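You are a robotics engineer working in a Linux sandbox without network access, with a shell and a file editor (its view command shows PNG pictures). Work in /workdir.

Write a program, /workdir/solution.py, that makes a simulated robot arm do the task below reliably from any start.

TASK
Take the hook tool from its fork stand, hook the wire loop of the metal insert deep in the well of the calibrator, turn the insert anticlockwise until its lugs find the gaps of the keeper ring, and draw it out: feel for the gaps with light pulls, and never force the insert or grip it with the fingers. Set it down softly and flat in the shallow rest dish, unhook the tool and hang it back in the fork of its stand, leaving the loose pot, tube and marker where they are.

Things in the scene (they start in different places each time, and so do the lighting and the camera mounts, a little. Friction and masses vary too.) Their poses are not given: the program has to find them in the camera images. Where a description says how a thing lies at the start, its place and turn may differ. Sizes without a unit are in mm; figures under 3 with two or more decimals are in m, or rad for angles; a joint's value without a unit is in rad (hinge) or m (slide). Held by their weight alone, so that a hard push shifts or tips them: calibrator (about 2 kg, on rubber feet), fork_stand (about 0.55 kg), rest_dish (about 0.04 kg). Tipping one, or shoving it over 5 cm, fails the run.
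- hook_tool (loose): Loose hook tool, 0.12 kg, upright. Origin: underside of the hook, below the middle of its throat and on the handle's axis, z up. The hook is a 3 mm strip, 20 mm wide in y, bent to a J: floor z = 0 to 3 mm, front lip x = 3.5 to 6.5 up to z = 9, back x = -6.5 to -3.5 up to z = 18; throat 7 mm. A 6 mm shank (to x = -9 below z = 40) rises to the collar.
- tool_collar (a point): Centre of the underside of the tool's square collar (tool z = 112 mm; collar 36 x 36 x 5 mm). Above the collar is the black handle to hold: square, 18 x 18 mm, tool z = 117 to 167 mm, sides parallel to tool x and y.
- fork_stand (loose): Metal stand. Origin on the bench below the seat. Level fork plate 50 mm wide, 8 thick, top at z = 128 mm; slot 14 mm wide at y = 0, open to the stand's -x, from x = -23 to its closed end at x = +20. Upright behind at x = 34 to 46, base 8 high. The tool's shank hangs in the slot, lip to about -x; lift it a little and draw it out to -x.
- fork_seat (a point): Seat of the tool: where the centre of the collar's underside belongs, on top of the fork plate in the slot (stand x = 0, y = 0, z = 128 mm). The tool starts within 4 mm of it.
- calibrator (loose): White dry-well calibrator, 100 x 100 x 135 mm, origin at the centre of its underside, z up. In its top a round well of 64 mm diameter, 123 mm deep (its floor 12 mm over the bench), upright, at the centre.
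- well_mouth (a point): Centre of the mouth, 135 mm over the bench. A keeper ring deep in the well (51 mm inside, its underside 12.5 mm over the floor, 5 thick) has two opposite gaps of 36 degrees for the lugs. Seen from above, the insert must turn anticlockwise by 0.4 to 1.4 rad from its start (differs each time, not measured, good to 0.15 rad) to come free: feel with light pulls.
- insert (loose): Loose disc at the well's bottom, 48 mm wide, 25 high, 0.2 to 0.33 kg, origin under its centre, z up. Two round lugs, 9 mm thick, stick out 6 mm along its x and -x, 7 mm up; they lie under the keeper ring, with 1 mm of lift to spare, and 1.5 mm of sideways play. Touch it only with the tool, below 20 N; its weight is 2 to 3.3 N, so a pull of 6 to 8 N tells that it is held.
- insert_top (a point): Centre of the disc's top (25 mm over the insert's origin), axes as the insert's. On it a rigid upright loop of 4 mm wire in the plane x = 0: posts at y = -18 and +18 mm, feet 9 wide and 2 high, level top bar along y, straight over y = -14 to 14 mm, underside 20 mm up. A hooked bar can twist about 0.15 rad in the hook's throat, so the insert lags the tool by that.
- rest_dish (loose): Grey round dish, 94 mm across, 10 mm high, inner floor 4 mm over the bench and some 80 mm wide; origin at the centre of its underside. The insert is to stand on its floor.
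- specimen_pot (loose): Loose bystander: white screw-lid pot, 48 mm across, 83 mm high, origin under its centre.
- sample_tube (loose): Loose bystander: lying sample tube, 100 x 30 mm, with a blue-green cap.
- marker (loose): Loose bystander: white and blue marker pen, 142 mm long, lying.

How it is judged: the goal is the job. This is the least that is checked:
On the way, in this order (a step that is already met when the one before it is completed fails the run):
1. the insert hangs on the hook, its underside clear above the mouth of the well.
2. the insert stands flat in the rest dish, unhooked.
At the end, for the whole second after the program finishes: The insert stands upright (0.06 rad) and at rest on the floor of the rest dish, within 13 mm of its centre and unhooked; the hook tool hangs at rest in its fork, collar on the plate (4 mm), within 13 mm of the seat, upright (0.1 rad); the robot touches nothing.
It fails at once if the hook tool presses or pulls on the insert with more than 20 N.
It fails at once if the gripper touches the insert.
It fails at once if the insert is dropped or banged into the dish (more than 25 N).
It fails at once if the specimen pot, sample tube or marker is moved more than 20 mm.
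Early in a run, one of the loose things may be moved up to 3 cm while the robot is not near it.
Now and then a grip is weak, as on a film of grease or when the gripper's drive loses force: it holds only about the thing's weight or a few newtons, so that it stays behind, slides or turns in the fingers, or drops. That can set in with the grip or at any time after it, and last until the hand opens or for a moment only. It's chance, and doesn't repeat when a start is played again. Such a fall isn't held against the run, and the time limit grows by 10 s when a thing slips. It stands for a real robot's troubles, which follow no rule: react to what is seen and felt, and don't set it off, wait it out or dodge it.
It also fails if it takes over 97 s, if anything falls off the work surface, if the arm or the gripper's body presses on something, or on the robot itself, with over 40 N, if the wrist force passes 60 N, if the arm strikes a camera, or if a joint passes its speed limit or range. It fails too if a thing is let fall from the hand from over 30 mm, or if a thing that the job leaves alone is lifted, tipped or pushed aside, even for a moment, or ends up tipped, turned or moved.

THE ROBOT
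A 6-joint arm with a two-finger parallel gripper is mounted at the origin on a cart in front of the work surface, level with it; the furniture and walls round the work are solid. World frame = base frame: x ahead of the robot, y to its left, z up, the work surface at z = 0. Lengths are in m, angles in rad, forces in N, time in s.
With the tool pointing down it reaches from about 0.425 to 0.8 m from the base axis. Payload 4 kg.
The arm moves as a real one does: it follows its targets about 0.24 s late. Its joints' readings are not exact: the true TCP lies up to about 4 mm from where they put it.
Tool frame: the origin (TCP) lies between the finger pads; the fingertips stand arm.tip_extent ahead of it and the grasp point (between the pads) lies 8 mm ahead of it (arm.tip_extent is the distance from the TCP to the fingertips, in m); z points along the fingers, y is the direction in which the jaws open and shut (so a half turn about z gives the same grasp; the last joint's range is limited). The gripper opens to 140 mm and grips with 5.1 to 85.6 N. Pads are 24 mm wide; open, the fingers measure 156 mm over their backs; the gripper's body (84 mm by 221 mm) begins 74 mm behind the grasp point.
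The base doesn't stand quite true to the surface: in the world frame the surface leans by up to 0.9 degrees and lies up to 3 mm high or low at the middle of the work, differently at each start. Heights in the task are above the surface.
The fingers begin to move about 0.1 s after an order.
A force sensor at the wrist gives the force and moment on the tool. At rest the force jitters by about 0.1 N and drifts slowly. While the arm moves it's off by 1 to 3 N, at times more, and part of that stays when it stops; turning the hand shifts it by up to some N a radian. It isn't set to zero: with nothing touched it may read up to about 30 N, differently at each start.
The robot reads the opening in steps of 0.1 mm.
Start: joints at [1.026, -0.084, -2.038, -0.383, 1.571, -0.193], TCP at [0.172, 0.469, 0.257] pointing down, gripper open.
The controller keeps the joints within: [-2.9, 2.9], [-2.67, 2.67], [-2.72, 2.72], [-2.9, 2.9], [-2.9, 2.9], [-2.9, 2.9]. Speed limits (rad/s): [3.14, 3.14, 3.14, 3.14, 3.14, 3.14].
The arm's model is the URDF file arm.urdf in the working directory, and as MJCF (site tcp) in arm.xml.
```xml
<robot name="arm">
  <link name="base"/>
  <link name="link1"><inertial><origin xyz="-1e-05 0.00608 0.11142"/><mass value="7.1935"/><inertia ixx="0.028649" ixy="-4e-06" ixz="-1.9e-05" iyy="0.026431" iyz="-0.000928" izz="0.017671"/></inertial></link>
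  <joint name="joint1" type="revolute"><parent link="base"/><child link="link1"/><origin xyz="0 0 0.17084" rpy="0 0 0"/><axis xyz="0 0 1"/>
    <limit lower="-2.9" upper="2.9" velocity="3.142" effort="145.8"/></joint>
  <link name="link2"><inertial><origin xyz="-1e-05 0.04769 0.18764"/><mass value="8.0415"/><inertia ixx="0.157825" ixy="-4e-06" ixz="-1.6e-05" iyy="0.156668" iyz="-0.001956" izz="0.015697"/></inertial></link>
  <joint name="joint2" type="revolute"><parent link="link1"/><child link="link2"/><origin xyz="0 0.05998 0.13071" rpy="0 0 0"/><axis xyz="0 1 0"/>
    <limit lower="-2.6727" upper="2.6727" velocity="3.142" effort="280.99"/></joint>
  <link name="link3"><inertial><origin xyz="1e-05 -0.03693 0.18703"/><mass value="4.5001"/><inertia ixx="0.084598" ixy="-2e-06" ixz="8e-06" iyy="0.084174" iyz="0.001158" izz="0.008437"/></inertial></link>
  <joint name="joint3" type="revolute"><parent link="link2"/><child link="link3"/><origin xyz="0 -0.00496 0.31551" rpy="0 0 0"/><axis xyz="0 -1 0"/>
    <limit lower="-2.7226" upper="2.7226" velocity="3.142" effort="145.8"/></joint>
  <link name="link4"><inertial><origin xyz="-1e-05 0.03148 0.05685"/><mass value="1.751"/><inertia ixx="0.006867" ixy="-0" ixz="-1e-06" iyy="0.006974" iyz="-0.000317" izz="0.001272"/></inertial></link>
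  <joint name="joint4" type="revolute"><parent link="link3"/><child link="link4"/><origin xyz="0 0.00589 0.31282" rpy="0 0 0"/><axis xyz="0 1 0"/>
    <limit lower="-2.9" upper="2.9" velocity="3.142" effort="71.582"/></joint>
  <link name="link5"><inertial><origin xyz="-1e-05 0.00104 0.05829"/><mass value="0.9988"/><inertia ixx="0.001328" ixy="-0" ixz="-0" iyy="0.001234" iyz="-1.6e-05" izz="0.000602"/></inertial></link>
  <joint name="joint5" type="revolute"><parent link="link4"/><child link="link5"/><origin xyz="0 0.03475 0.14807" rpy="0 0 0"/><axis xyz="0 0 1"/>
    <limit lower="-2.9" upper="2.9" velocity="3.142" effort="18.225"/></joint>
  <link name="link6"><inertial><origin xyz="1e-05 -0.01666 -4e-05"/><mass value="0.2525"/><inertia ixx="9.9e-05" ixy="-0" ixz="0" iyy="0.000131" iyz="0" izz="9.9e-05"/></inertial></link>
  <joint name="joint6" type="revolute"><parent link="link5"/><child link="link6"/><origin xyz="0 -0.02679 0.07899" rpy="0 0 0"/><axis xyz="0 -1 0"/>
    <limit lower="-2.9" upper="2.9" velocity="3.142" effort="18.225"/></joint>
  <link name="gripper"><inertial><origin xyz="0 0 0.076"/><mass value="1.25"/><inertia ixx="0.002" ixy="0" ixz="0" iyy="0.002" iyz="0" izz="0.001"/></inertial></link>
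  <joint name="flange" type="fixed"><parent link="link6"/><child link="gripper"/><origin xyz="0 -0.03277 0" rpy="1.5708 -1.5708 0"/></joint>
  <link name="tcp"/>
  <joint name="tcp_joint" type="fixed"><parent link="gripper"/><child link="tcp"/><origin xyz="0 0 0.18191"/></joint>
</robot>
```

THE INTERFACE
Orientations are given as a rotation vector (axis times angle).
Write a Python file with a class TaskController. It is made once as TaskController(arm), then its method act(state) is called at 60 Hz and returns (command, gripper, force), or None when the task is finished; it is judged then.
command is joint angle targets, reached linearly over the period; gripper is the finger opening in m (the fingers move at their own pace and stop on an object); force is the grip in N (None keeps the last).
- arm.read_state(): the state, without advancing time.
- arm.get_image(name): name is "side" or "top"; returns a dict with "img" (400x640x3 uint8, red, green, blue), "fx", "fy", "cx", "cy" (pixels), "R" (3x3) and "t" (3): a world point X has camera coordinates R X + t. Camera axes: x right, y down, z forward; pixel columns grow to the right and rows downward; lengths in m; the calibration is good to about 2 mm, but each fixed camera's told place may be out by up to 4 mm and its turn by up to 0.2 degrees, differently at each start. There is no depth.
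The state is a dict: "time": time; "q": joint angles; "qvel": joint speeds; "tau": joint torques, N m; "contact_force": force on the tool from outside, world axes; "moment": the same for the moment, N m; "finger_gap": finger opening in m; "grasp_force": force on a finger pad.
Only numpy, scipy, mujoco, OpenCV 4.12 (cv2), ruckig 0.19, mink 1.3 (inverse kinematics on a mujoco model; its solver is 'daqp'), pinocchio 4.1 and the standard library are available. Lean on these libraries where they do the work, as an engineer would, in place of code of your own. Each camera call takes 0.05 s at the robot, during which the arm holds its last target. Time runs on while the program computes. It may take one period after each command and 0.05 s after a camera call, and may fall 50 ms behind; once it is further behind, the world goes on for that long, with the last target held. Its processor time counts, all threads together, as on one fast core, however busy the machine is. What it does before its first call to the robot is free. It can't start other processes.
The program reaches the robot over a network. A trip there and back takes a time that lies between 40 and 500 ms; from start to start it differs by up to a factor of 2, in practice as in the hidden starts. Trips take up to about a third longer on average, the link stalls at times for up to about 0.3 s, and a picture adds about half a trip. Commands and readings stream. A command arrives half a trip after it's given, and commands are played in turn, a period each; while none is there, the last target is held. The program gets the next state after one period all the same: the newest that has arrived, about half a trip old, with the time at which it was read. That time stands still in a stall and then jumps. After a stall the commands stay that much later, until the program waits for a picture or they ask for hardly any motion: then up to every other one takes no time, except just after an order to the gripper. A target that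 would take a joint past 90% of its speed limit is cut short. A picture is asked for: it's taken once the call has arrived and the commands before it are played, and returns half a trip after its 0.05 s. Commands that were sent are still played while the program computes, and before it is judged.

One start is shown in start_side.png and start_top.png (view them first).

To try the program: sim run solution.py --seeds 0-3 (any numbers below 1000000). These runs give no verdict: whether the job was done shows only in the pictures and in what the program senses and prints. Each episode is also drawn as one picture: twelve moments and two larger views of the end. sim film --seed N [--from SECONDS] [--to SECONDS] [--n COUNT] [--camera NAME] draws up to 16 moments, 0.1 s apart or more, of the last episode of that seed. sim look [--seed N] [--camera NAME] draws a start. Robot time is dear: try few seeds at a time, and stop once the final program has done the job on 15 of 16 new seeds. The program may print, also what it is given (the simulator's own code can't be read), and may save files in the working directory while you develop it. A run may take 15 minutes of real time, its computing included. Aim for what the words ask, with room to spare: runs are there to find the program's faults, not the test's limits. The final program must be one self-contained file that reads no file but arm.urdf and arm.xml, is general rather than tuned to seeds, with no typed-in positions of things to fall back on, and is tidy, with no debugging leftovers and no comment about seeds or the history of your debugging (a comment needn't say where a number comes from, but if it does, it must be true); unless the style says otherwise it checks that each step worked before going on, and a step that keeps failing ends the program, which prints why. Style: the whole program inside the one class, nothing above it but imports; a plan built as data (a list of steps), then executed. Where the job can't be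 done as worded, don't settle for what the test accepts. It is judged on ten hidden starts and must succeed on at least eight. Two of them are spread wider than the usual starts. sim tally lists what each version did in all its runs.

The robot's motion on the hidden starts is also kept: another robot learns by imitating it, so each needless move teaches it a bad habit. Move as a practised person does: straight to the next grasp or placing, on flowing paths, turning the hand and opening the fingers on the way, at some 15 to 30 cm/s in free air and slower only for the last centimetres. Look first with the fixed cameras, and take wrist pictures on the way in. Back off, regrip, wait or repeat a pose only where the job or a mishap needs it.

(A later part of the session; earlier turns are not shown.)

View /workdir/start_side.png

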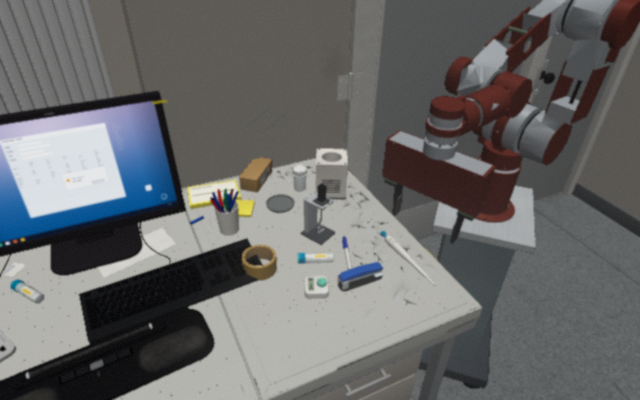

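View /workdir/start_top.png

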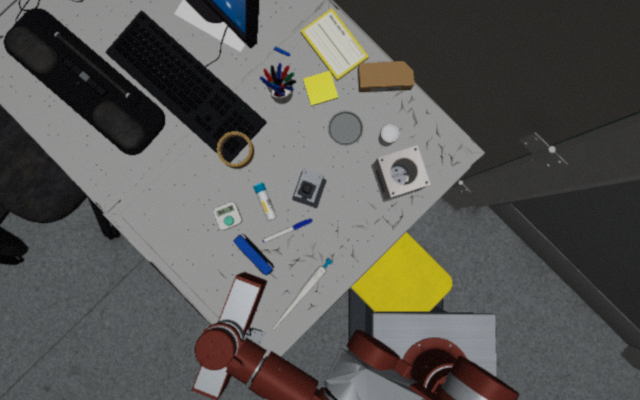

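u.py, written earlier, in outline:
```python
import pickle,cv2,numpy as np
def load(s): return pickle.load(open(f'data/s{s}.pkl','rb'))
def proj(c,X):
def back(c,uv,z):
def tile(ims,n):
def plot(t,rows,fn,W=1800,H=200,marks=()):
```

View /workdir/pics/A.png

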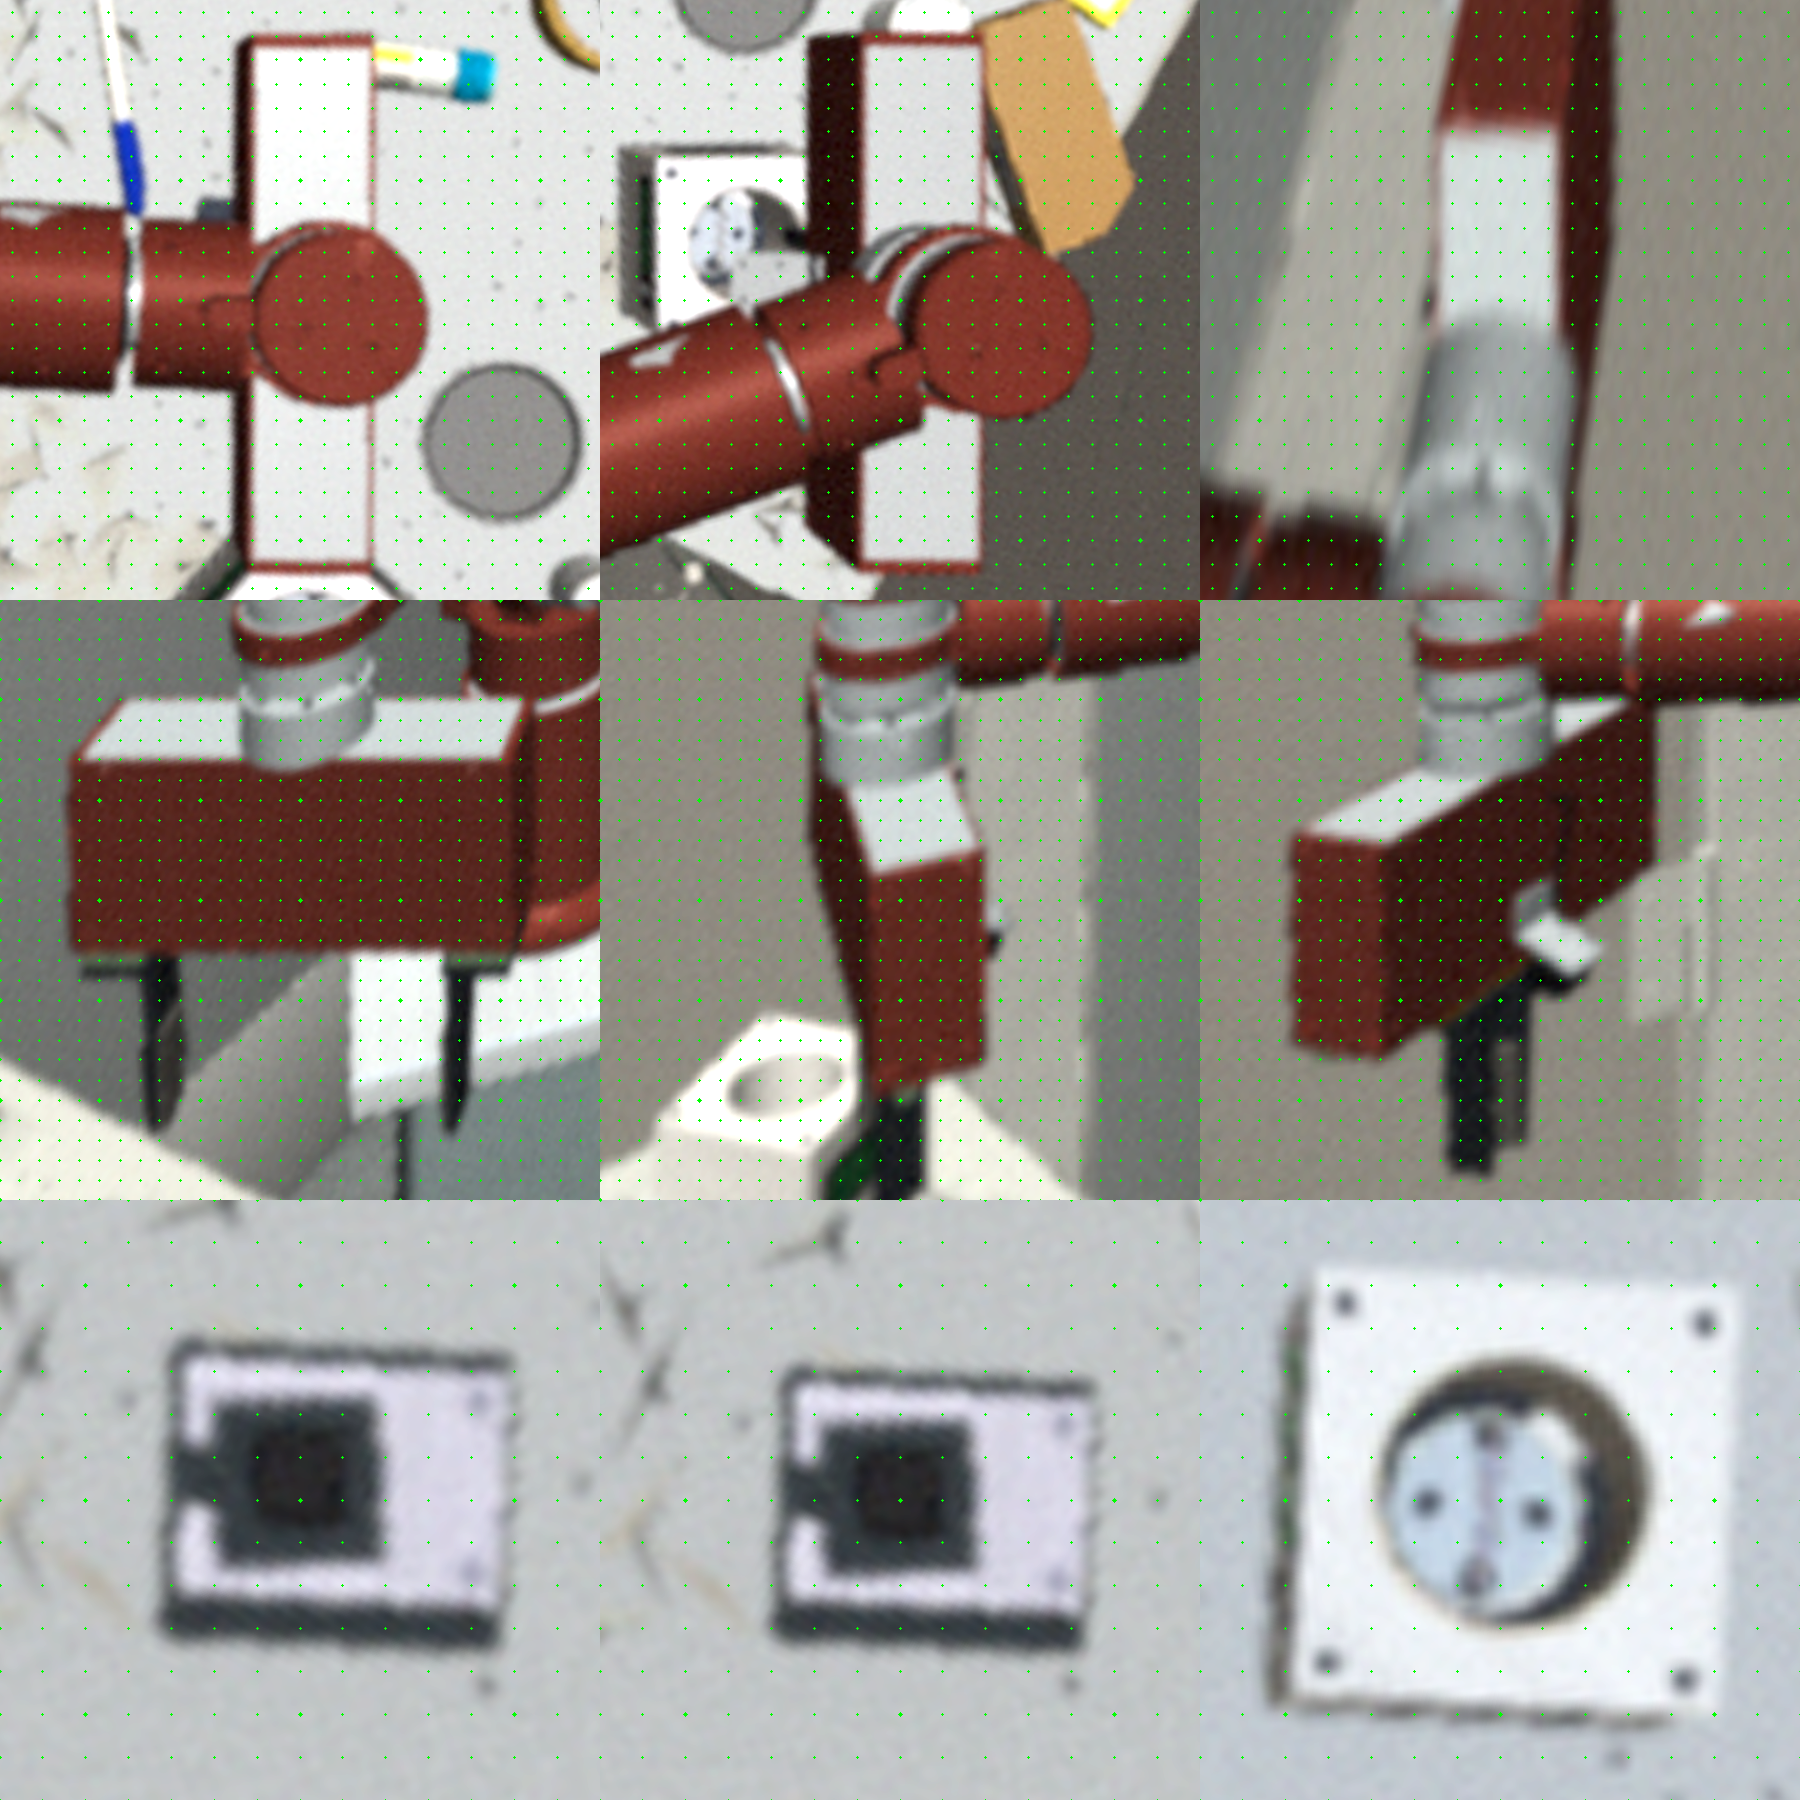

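```bash
cd /workdir; cat > p_vision.py <<'E'
    # ------------------------------------------------------------------ camera geometry

    @staticmethod
    def place(pose, points):
        """World coordinates of points given in mm in the upright frame pose = (x, y, z, yaw)."""
        c, s = np.cos(pose[3]), np.sin(pose[3])
        return np.asarray(points) @ np.array([[c, s, 0], [-s, c, 0], [0, 0, 1]]) / 1000 + pose[:3]

    @staticmethod
    def project(view, points):
        p = points @ view["R"].T + view["t"]
        return p[..., :2] / p[..., 2:] * (view["fx"], view["fy"]) + (view["cx"], view["cy"])

    @staticmethod
    def unproject(view, pixel, z):
        """The point at height z that is seen at a pixel."""
        eye = -view["t"] @ view["R"]
        ray = np.r_[(pixel - (view["cx"], view["cy"])) / (view["fx"], view["fy"]), 1] @ view["R"]
        return eye + ray * (z - eye[2]) / ray[2]

    def plan_view(self, view, centre, half, cell):
        """The picture resampled on a level grid (rows along x, columns along y), and the grid."""
        steps = np.arange(-round(half / cell), round(half / cell) + 1) * cell
        grid = np.stack(np.meshgrid(steps, steps, [0], indexing="ij"), -1)[:, :, 0] + centre
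        pixels = self.project(view, grid).astype(np.float32)
        return cv2.remap(view["img"], pixels, None, cv2.INTER_LINEAR), grid

    # ------------------------------------------------------------------ drawings of the things
    # A drawing is a list of layers, far to near. A layer is a list of faces that don't overlap.
    # A face is (colour's name, kind, four world points).

    def slab(self, colour, pose, x, y, z):
        corners = [(x[0], y[0], z), (x[1], y[0], z), (x[1], y[1], z), (x[0], y[1], z)]
        return [(colour, "quad", self.place(pose, corners))]

    def box(self, colour, pose, x, y, z, shaded=True):
        corners = self.place(pose, [(a, b, c) for a in x for b in y for c in z])
        faces = {"": [1, 5, 7, 3], "-x": [0, 1, 3, 2], "+x": [4, 6, 7, 5],
                 "-y": [0, 4, 5, 1], "+y": [2, 3, 7, 6]}
        return [(colour + side * shaded, "quad", corners[face]) for side, face in faces.items()]

    def disc(self, colour, pose, x, y, z, r, kind="disc"):
        rim = [(x + r, y, z), (x, y + r, z), (x - r, y, z), (x, y - r, z)]
        return [(colour, kind, self.place(pose, rim))]

    def draw_fork(self, p):
        """p: the stand's pose, then the x, y and yaw of the tool on its seat."""
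        tool = self.tool_in_fork(p)
        return [self.box("plate", p, (-23, 20), (-25, -7), (120, 128))
                + self.slab("plate", p, (20, 46), (-25, 7), 128)
                + self.box("plate", p, (-23, 46), (7, 25), (120, 128)),
                self.box("collar", tool, (-18, 18), (-18, 18), (112, 117), shaded=False),
                self.box("handle", tool, (-9, 9), (-9, 9), (117, 167))]

    def draw_stand(self, p):
        return [self.box("base", p, (-30, 50), (-35, 35), (0, 8), shaded=False),
                self.box("upright", p, (34, 46), (-25, 25), (8, 120))[1:]] + self.draw_fork(p)

    def draw_calibrator(self, p):
        screws = [self.disc("screw", p, x, y, 135, 2.5)[0] for x in (-42, 42) for y in (-42, 42)]
        return [self.box("case", p, (-50, 50), (-50, 50), (118, 135)),
                screws + self.disc("well", p, 0, 0, 135, 32)]

    def draw_well(self, p):
        """p: the calibrator's pose, the insert's x and y offset, its yaw and the gaps' bearing."""
        insert, gaps = np.r_[p[:2] + p[4:6], p[2], p[6]], np.r_[p[:3], p[7]]
        screws = [self.disc("screw", p, x, y, 135, 2.5)[0] for x in (-42, 42) for y in (-42, 42)]
        return [self.disc("ring", p, 0, 0, 29.5, 32),
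                self.slab("case", gaps, (-30, 30), (-8.5, 8.5), 27),
                self.disc("insert", insert, 0, 0, 37, 24),
                [self.disc("hole", insert, x, 0, 37, 3)[0] for x in (-14, 14)]
                + [self.disc("foot", insert, 0, y, 39, 4.5)[0] for y in (-18, 18)],
                self.slab("bar", insert, (-2, 2), (-18, 18), 59),
                self.disc("case", p, 0, 0, 135, 32, "surround"), screws]

    def draw_hand(self, p):
        return [self.box("body", p, (-27, 27), (-110.5, 110.5), (66, self.CAP - 2)),
                self.slab("cap", p, (-self.CAPW, self.CAPW), (-self.CAPL, self.CAPL), self.CAP)]

    def tool_in_fork(self, stand):
        return np.r_[self.place(stand, (1000 * stand[4], 1000 * stand[5], 16)), stand[3] + stand[6]]

    # ------------------------------------------------------------------ fitting drawings to pictures

    def coverage(self, view, kind, points, pixels):
        """The share of each pixel that a face fills, with the lens's blur; None if it faces away."""
        p = self.project(view, points).astype(np.float32)
        if kind == "quad":
            edges = p[[1, 2, 3, 0]] - p
            if edges[0, 0] * edges[1, 1] - edges[0, 1] * edges[1, 0] > -1e-3:
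                return None
            normals = edges[:, ::-1] * np.float32([1, -1]) / np.hypot(*edges.T)[:, None]
            inside = np.tanh((normals @ pixels - (normals * p).sum(1)[:, None]) * self.SHARPNESS)
            return (inside[0] + inside[2]).clip(0) * (inside[1] + inside[3]).clip(0) / 4
        to_unit = np.linalg.inv((p[:2] - p[2:]).T / 2)
        unit = to_unit @ (pixels - p.mean(0)[:, None]) + 1e-6
        radius = np.hypot(*unit)
        scale = radius / np.hypot(*(to_unit.T @ unit)) * self.SHARPNESS
        share = (np.tanh((1 - radius) * scale) + np.tanh((1 + radius) * scale)) / 2
        return share if kind == "disc" else 1 - share

    def render(self, view, drawing, pixels):
        """One row for each colour, with its share of each pixel; the last row is the background."""
        shares = {face[0]: np.zeros(pixels.shape[1], np.float32) for layer in drawing for face in layer}
        clear = np.ones(pixels.shape[1], np.float32)
        for layer in reversed(drawing):
            ahead = clear
            for colour, kind, points in reversed(layer):
                share = self.coverage(view, kind, points, pixels)
                if share is not None:
                    share = np.minimum(share * ahead, clear)
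                    shares[colour] += share
                    clear = clear - share
        return np.array([*shares.values(), clear], float)

    def region(self, view, layers, margin):
        """The pixels that the layers cover, grown (or shrunk) by a margin."""
        mask = np.zeros(view["img"].shape[:2], np.uint8)
        for layer in layers:
            outline = self.project(view, np.vstack([face[2] for face in layer]))
            cv2.fillConvexPoly(mask, cv2.convexHull(np.int32(outline * 16)), 1, shift=4)
        morph = cv2.dilate if margin > 0 else cv2.erode
        return morph(mask, cv2.getStructuringElement(cv2.MORPH_ELLIPSE, (2 * abs(margin) + 1,) * 2)) > 0

    def fit(self, view, draw, guess, spread, mask, backdrop=None, rounds=10):
        """Robust Gauss-Newton fit of a drawing to the masked pixels, with its colours left free.

        spread is the uncertainty of each entry of guess (0 keeps it fixed). The background is
        plain, or else the earlier picture backdrop. Returns the parameters and the misfit, as a
        share of the contrast in the mask.
        """
        pixels, seen = np.float32(np.nonzero(mask)[::-1]), view["img"][mask].astype(float)
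        behind = 0 if backdrop is None else backdrop["img"][mask]
        p, spread = np.array(guess, float), np.array(spread, float)
        free, weight = np.flatnonzero(spread), np.ones(len(seen))
        for turn in range(rounds + 1):
            shares = self.render(view, draw(p), pixels)
            basis = shares if backdrop is None else shares[:-1]
            solver = np.linalg.solve((basis * weight) @ basis.T + 1e-2 * np.eye(len(basis)), basis * weight)
            target = seen - shares[-1][:, None] * behind
            colours = solver @ target
            error = target - basis.T @ colours
            size = np.linalg.norm(error, axis=1)
            if turn == rounds:
                break
            slopes = []
            for i in free:
                nudge = 0.01 * spread * (np.arange(len(p)) == i)
                change = (self.render(view, draw(p + nudge), pixels) - shares) / 0.01
                slope = change[:len(basis)].T @ colours + change[-1][:, None] * behind
                slopes.append((slope - basis.T @ (solver @ slope)).ravel())
            slopes = np.array(slopes)
            weighted = slopes * np.repeat(weight, 3) / self.PIXEL_NOISE ** 2
            step = np.linalg.solve(weighted @ slopes.T + np.eye(len(free)),
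                                   weighted @ error.ravel() - (p - guess)[free] / spread[free])
            p[free] += step * spread[free]
            weight = 1 / (1 + (size / max(2 * np.percentile(size, 80), self.PIXEL_NOISE)) ** 2)
            if turn > 1 and np.abs(step).max() < 0.01:
                break
        return p, size.mean() / (np.linalg.norm(seen - seen.mean(0), axis=1).mean() + 1)

    # ------------------------------------------------------------------ finding the things

    @staticmethod
    def correlate(grey, template, mask):
        """Normalised correlation with a masked template, damped where the picture is flat."""
        mask = np.float32(mask) / np.count_nonzero(mask)
        template = np.float32(template) - (template * mask).sum()
        template = template * mask / np.sqrt((template ** 2 * mask).sum())
        mean = cv2.filter2D(grey, -1, mask)
        variance = (cv2.filter2D(grey ** 2, -1, mask) - mean ** 2).clip(0)
        return cv2.filter2D(grey, -1, template) / np.sqrt(variance + 100)

    def find_stand(self, top):
        """The stand and the tool on it: a dark collar on a bright, slotted plate."""
        picture, grid = self.plan_view(top, (*self.SEARCH_CENTRE, 0.13), self.SEARCH_HALF, 0.003)
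        grey, (u, v) = picture.mean(2), np.mgrid[-18:19, -18:19] * 3.0
        found = []
        for yaw in np.arange(-np.pi, np.pi, np.pi / 12):
            x, y = u * np.cos(yaw) + v * np.sin(yaw), v * np.cos(yaw) - u * np.sin(yaw)
            bright = (np.maximum(abs(x), abs(y)) > 18) & ((x > 0) | (abs(y) > 7))
            score = self.correlate(grey, bright, (abs(x - 11.5) < 34) & (abs(y) < 24.5))
            found.append((score.max(), *grid.reshape(-1, 3)[score.argmax(), :2], 0, yaw, 0, 0, 0))
        guess = np.array(max(found)[1:])
        mask = self.region(top, self.draw_stand(guess), 4)
        return self.fit(top, self.draw_stand, guess, [.005, .005, 0, .2, .003, .003, .2], mask, rounds=15)

    def find_well(self, top):
        """The calibrator (a round hole in a plain, bright top), its insert and the keeper's gaps."""
        picture, grid = self.plan_view(top, (*self.SEARCH_CENTRE, 0.135), self.SEARCH_HALF, 0.002)
        grey, radius = picture.mean(2), np.hypot(*np.mgrid[-24:25, -24:25]) * 2
        ring = np.float32((radius > 35) & (radius < 47))
        ring /= ring.sum()
        edge = np.float32((radius > 25) & (radius < 31))
        outside = cv2.filter2D(grey, -1, ring)
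        unevenness = np.sqrt((cv2.filter2D(grey ** 2, -1, ring) - outside ** 2).clip(0))
        score = (outside - cv2.filter2D(grey, -1, edge / edge.sum())) / (unevenness + 3)
        p = np.r_[grid.reshape(-1, 3)[score.argmax(), :2], np.zeros(6)]

        def scan(index, angles, mask):
            trials = [np.where(np.arange(8) == index, angle, p) for angle in angles]
            return np.array([self.fit(top, self.draw_well, t, [], mask, rounds=0)[1] for t in trials])

        angles = np.arange(-np.pi / 4, np.pi / 4, 0.03)
        screws = [self.place((*p[:3], a), [(x, y, 135) for x in (-42, 42) for y in (-42, 42)]) for a in angles]
        spots = cv2.morphologyEx(top["img"][..., 1], cv2.MORPH_BLACKHAT, np.ones((5, 5)))
        spots = cv2.remap(spots, self.project(top, np.array(screws)).astype(np.float32), None, cv2.INTER_LINEAR)
        p[3] = angles[np.sqrt(spots).sum(1).argmax()]
        face = self.region(top, [self.slab("", p, (-47, 47), (-47, 47), 135)], -1)
        mouth = face & self.region(top, [self.slab("", p, (-32, 32), (-32, 32), 37)], 0)
        p = self.fit(top, self.draw_well, p, [.004, .004, 0, .1, 0, 0, 0, 0], face, rounds=4)[0]
        angles = np.arange(-np.pi / 2, np.pi / 2, 0.13)
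        p[7] = angles[scan(7, angles, mouth).argmin()]
        p[6] = angles[scan(6, angles, mouth).argmin()]
        p, misfit = self.fit(top, self.draw_well, p, [.004, .004, 0, .1, .001, .001, .2, .1], face)
        angles = p[6] + np.arange(self.TURN_RANGE[0], self.TURN_RANGE[1] + 0.01, 0.04)
        misfits = scan(7, angles, mouth)
        p[7] = angles[np.argmax(misfits < 1.003 * misfits.min())]
        return p, misfit

    def find_dish(self, view, centre, half, cell):
        """The dish's centre, and the share of its dark, colourless rim that shows there."""
        picture, grid = self.plan_view(view, np.add(centre, (0, 0, 0.008)), half + 0.052, cell)
        red, green, blue = cv2.split(picture + 5)
        shade = np.log(red + green + blue)
        rim_shade = shade + (abs(np.log(red / blue)) > 0.4)
        pad = round(0.052 / cell)
        size, angles = len(grid) - 2 * pad, np.arange(48) * np.pi / 24
        score = np.zeros((size, size), np.float32)
        for angle in angles:
            (a, b), (c, d) = pad + np.int32(np.round(np.outer((.0455, .0505), (np.cos(angle), np.sin(angle))) / cell))
            darker = shade[c:c + size, d:d + size] - rim_shade[a:a + size, b:b + size]
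            score += np.tanh(darker.clip(0) / 0.2) / len(angles)
        best = np.unravel_index(score.argmax(), score.shape)
        grid = grid[pad:-pad, pad:-pad]
        peak = (score - 0.85 * score[best]).clip(0) * (np.linalg.norm(grid - grid[best], axis=2) < 0.01)
        return np.r_[np.tensordot(peak, grid, 2)[:2] / (peak.sum() + 1e-9), centre[2]], score[best]
E
cat > tv.py <<'E'
from u import *
import time
cv2.setNumThreads(1)
exec("class V:\n    SHARPNESS=1.05;PIXEL_NOISE=12.;SEARCH_CENTRE=(.5,.22);SEARCH_HALF=.36;TURN_RANGE=(.4,1.4);CAP=160;CAPW=24.5;CAPL=107\n"+open('p_vision.py').read())
v=V()
def prep(c): return dict(c,img=c['img'].astype(np.float32),R=np.array(c['R']),t=np.array(c['t']))
def show(view,draw,p,mask,bd=None,n=300,v=v):
    px=np.float32(np.nonzero(mask)[::-1]);S=v.render(view,draw(p),px);seen=view['img'][mask]
    b=0 if bd is None else S[-1][:,None]*bd['img'][mask]
    if bd is not None:S=S[:-1]
    im=view['img'].copy()*.5;im[mask]=S.T@np.linalg.lstsq(S.T,seen-b,rcond=1e-3)[0]+b
    c=(px.max(1)+px.min(1))//2;h=int(np.ptp(px,axis=1).max()/2+3)*2+1
    return np.hstack([np.clip(cv2.resize(cv2.getRectSubPix(i,(h,h),tuple(map(float,c))),(n,n),interpolation=cv2.INTER_CUBIC)[...,::-1]*1.25,0,255).astype(np.uint8) for i in (view['img'],im)])
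if __name__=='__main__':
  A=[];B=[];np.set_printoptions(precision=4,suppress=True,linewidth=200)
  for s in range(16):
    d=load(s);R=[]
    for k in range(2):
        top=prep(d['top'][k]);t=time.process_time()
        S,m=v.find_stand(top);t1=time.process_time();W,m2=v.find_well(top);t2=time.process_time();D,m3=v.find_dish(top,(.5,.22,0),.36,.002);t3=time.process_time()
        R.append(np.r_[S,W,D])
    D2,m4=v.find_dish(top,D,.04,.001);D3,m5=v.find_dish(prep(d['side'][0]),D,.04,.001)
    print(s,S,'%.2f'%m,W,'%.2f turn %.2f'%(m2,W[7]-W[6]),'\n   ',D,(D2-D)*1e3,(D3-D2)*1e3,'%.2f %.2f %.2f'%(m3,m4,m5),'t %.2f %.2f %.2f'%(t1-t,t2-t1,t3-t2),abs(R[0]-R[1])[[3,6,13,14]])
    A.append(show(top,v.draw_stand,S,v.region(top,v.draw_stand(S),4),n=230));B.append(show(top,v.draw_well,W,v.region(top,[v.slab("",W,(-36,36),(-36,36),135)],-1),n=230))
  cv2.imwrite('pics/A.png',tile(A+B,4))
E
OPENBLAS_NUM_THREADS=1 python3 tv.py
```

View /workdir/pics/A.png

```text
0 [ 0.4992  0.1973  0.      0.289  -0.002  -0.0013 -0.1938] 0.10 [ 0.6273  0.1232  0.     -0.3434 -0.0004  0.0009 -0.4043  0.8757] 0.11 turn 1.28 
    [0.5598 0.3859 0.    ] [0.0751 0.0106 0.    ] [-7.9719  7.569   0.    ] 0.89 0.93 0.92 t 0.40 0.22 0.03 [0.0001 0.0004 0.0012 0.0012]
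1 [ 0.5087  0.0955  0.     -0.2985 -0.0012  0.0002  0.1016] 0.11 [ 0.5773  0.2749  0.      0.3131 -0.0014 -0.0003  0.3241  1.1241] 0.08 turn 0.80 
    [0.6382 0.0479 0.    ] [0.0764 0.1942 0.    ] [ 0.502  -4.4756  0.    ] 0.81 0.85 0.47 t 0.37 0.22 0.02 [0.0003 0.0002 0.0002 0.0002]
2 [ 0.4551  0.2947  0.      0.376  -0.0024 -0.0009 -0.0587] 0.12 [ 0.5617  0.1281  0.     -0.2871 -0.0005  0.0006 -0.3197  0.5603] 0.14 turn 0.88 
    [0.6147 0.2559 0.    ] [-0.1028  0.033   0.    ] [-1.5115 13.0757  0.    ] 0.84 0.90 0.87 t 0.37 0.18 0.03 [0.     0.0018 0.0018 0.0018]
3 [ 0.4445  0.3311  0.     -0.1756 -0.0031  0.0001 -0.1968] 0.13 [0.5465 0.1384 0.     0.0592 0.0013 0.     0.0661 0.9061] 0.10 turn 0.84 
    [0.587  0.2728 0.    ] [0.0791 0.0485 0.    ] [-0.2054  1.416   0.    ] 0.76 0.84 0.90 t 0.35 0.20 0.02 [0.0005 0.0039 0.0007 0.0007]
4 [ 0.3529  0.3565  0.      0.3741  0.0013 -0.0007  0.0887] 0.13 [ 0.548   0.2575  0.     -0.2967 -0.0001 -0.0001 -0.3034  0.5766] 0.14 turn 0.88 
    [0.6451 0.0931 0.    ] [-0.0029 -0.1441  0.    ] [ 4.4349 -5.8294  0.    ] 0.70 0.77 0.30 t 0.33 0.21 0.02 [0.0004 0.0032 0.0014 0.0014]
5 [ 0.4875  0.1796  0.     -0.0875 -0.0025 -0.0007  0.0146] 0.11 [ 0.4379  0.3691  0.     -0.1529 -0.0004  0.0017 -0.2152  0.7448] 0.15 turn 0.96 
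    [0.598  0.1031 0.    ] [ 0.2013 -0.3329  0.    ] [-2.8778  9.8546  0.    ] 0.57 0.63 0.57 t 0.36 0.21 0.02 [0.     0.0017 0.0026 0.0026]
6 [ 0.4052  0.2462  0.     -0.3588 -0.0022  0.0006  0.0539] 0.09 [ 0.4979  0.0692  0.     -0.0845 -0.001  -0.0008 -0.0406  0.4394] 0.14 turn 0.48 
    [0.5651 0.3211 0.    ] [ 0.2614 -0.0278  0.    ] [0.6534 1.5221 0.    ] 0.65 0.72 0.89 t 0.34 0.18 0.02 [0.0007 0.0038 0.0043 0.0043]
7 [ 0.4049  0.2141  0.      0.3984 -0.002  -0.0004 -0.114 ] 0.16 [ 0.577   0.2211  0.     -0.1901  0.0016  0.0009 -0.2222  0.5378] 0.13 turn 0.76 
    [0.5768 0.3616 0.    ] [ 0.0823 -0.1403  0.    ] [-0.2305  4.2788  0.    ] 0.71 0.78 0.89 t 0.40 0.20 0.02 [0.0007 0.0003 0.0011 0.0011]
8 [ 0.3633  0.2244  0.     -0.1987 -0.0007  0.0009  0.1702] 0.11 [ 0.5444  0.1014  0.      0.201  -0.001  -0.0003  0.1502  0.8302] 0.09 turn 0.68 
    [0.59   0.3446 0.    ] [-0.0403  0.0292  0.    ] [-1.2702  2.5529  0.    ] 0.65 0.72 0.84 t 0.34 0.21 0.03 [0.0002 0.0003 0.0031 0.0031]
9 [ 0.4116  0.3203  0.     -0.1512 -0.0005 -0.     -0.088 ] 0.11 [ 0.657   0.0949  0.      0.1954 -0.0018 -0.0012  0.1786  0.7386] 0.08 turn 0.56 
    [0.6219 0.5254 0.    ] [-0.5542 -0.2485  0.    ] [ 21.2596 -27.4368   0.    ] 0.54 0.58 0.41 t 0.35 0.22 0.02 [0.0003 0.0027 0.0013 0.0013]
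10 [ 0.3711  0.282   0.     -0.2855  0.0007 -0.0008 -0.1147] 0.11 [ 0.5397  0.2493  0.     -0.2488 -0.0011  0.0013 -0.2805  0.7595] 0.11 turn 1.04 
    [ 0.5501 -0.007   0.    ] [ 0.075  -0.0447  0.    ] [-1.9318 11.8896  0.    ] 0.77 0.84 0.55 t 0.34 0.22 0.02 [0.0007 0.0024 0.     0.    ]
11 [ 0.4888  0.1211  0.      0.1348 -0.0025  0.002   0.1915] 0.11 [ 0.4635  0.3565  0.     -0.33    0.0003 -0.0009 -0.3174  0.6826] 0.13 turn 1.00 
    [0.6491 0.1415 0.    ] [ 0.0628 -0.0042  0.    ] [12.4764  3.8522  0.    ] 0.88 0.94 0.78 t 0.36 0.21 0.03 [0.0004 0.0029 0.0004 0.0004]
12 [ 0.46    0.0968  0.     -0.0252 -0.0008  0.0005  0.0603] 0.13 [ 0.5993  0.2188  0.     -0.2265  0.0016 -0.0006 -0.2283  0.2917] 0.09 turn 0.52 
    [0.5036 0.3819 0.    ] [ 0.0185 -0.0608  0.    ] [ 2.0164 -0.6696  0.    ] 0.81 0.85 0.94 t 0.42 0.21 0.02 [0.0008 0.0002 0.0075 0.0075]
13 [ 0.4629  0.2514  0.      0.0213 -0.0035  0.0004 -0.1083] 0.11 [ 0.4494  0.3909  0.     -0.1669 -0.0001  0.0006 -0.1193  0.4007] 0.17 turn 0.52 
    [0.5984 0.1774 0.    ] [ 0.1183 -0.1053  0.    ] [-11.86     2.0122   0.    ] 0.74 0.80 0.89 t 0.35 0.22 0.03 [0.0005 0.     0.0019 0.0019]
14 [ 0.371   0.2732  0.     -0.2179 -0.0023  0.0013 -0.0123] 0.13 [0.5143 0.1791 0.     0.2522 0.0006 0.0004 0.1734 1.2934] 0.12 turn 1.12 
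    [0.6268 0.2863 0.    ] [ 0.0536 -0.0671  0.    ] [ 2.8257 -1.2331  0.    ] 0.85 0.90 0.90 t 0.36 0.19 0.03 [0.0001 0.0005 0.0008 0.0008]
15 [ 0.4571  0.0814  0.     -0.0855 -0.0039 -0.0007 -0.0759] 0.11 [ 0.5309  0.19    0.     -0.318   0.0005  0.0017 -0.2622  0.6978] 0.12 turn 0.96 
    [0.5701 0.5217 0.    ] [-0.3385 -0.4418  0.    ] [-3.0172  9.0733  0.    ] 0.55 0.61 0.49 t 0.39 0.22 0.03 [0.0001 0.0003 0.0013 0.0013]
```

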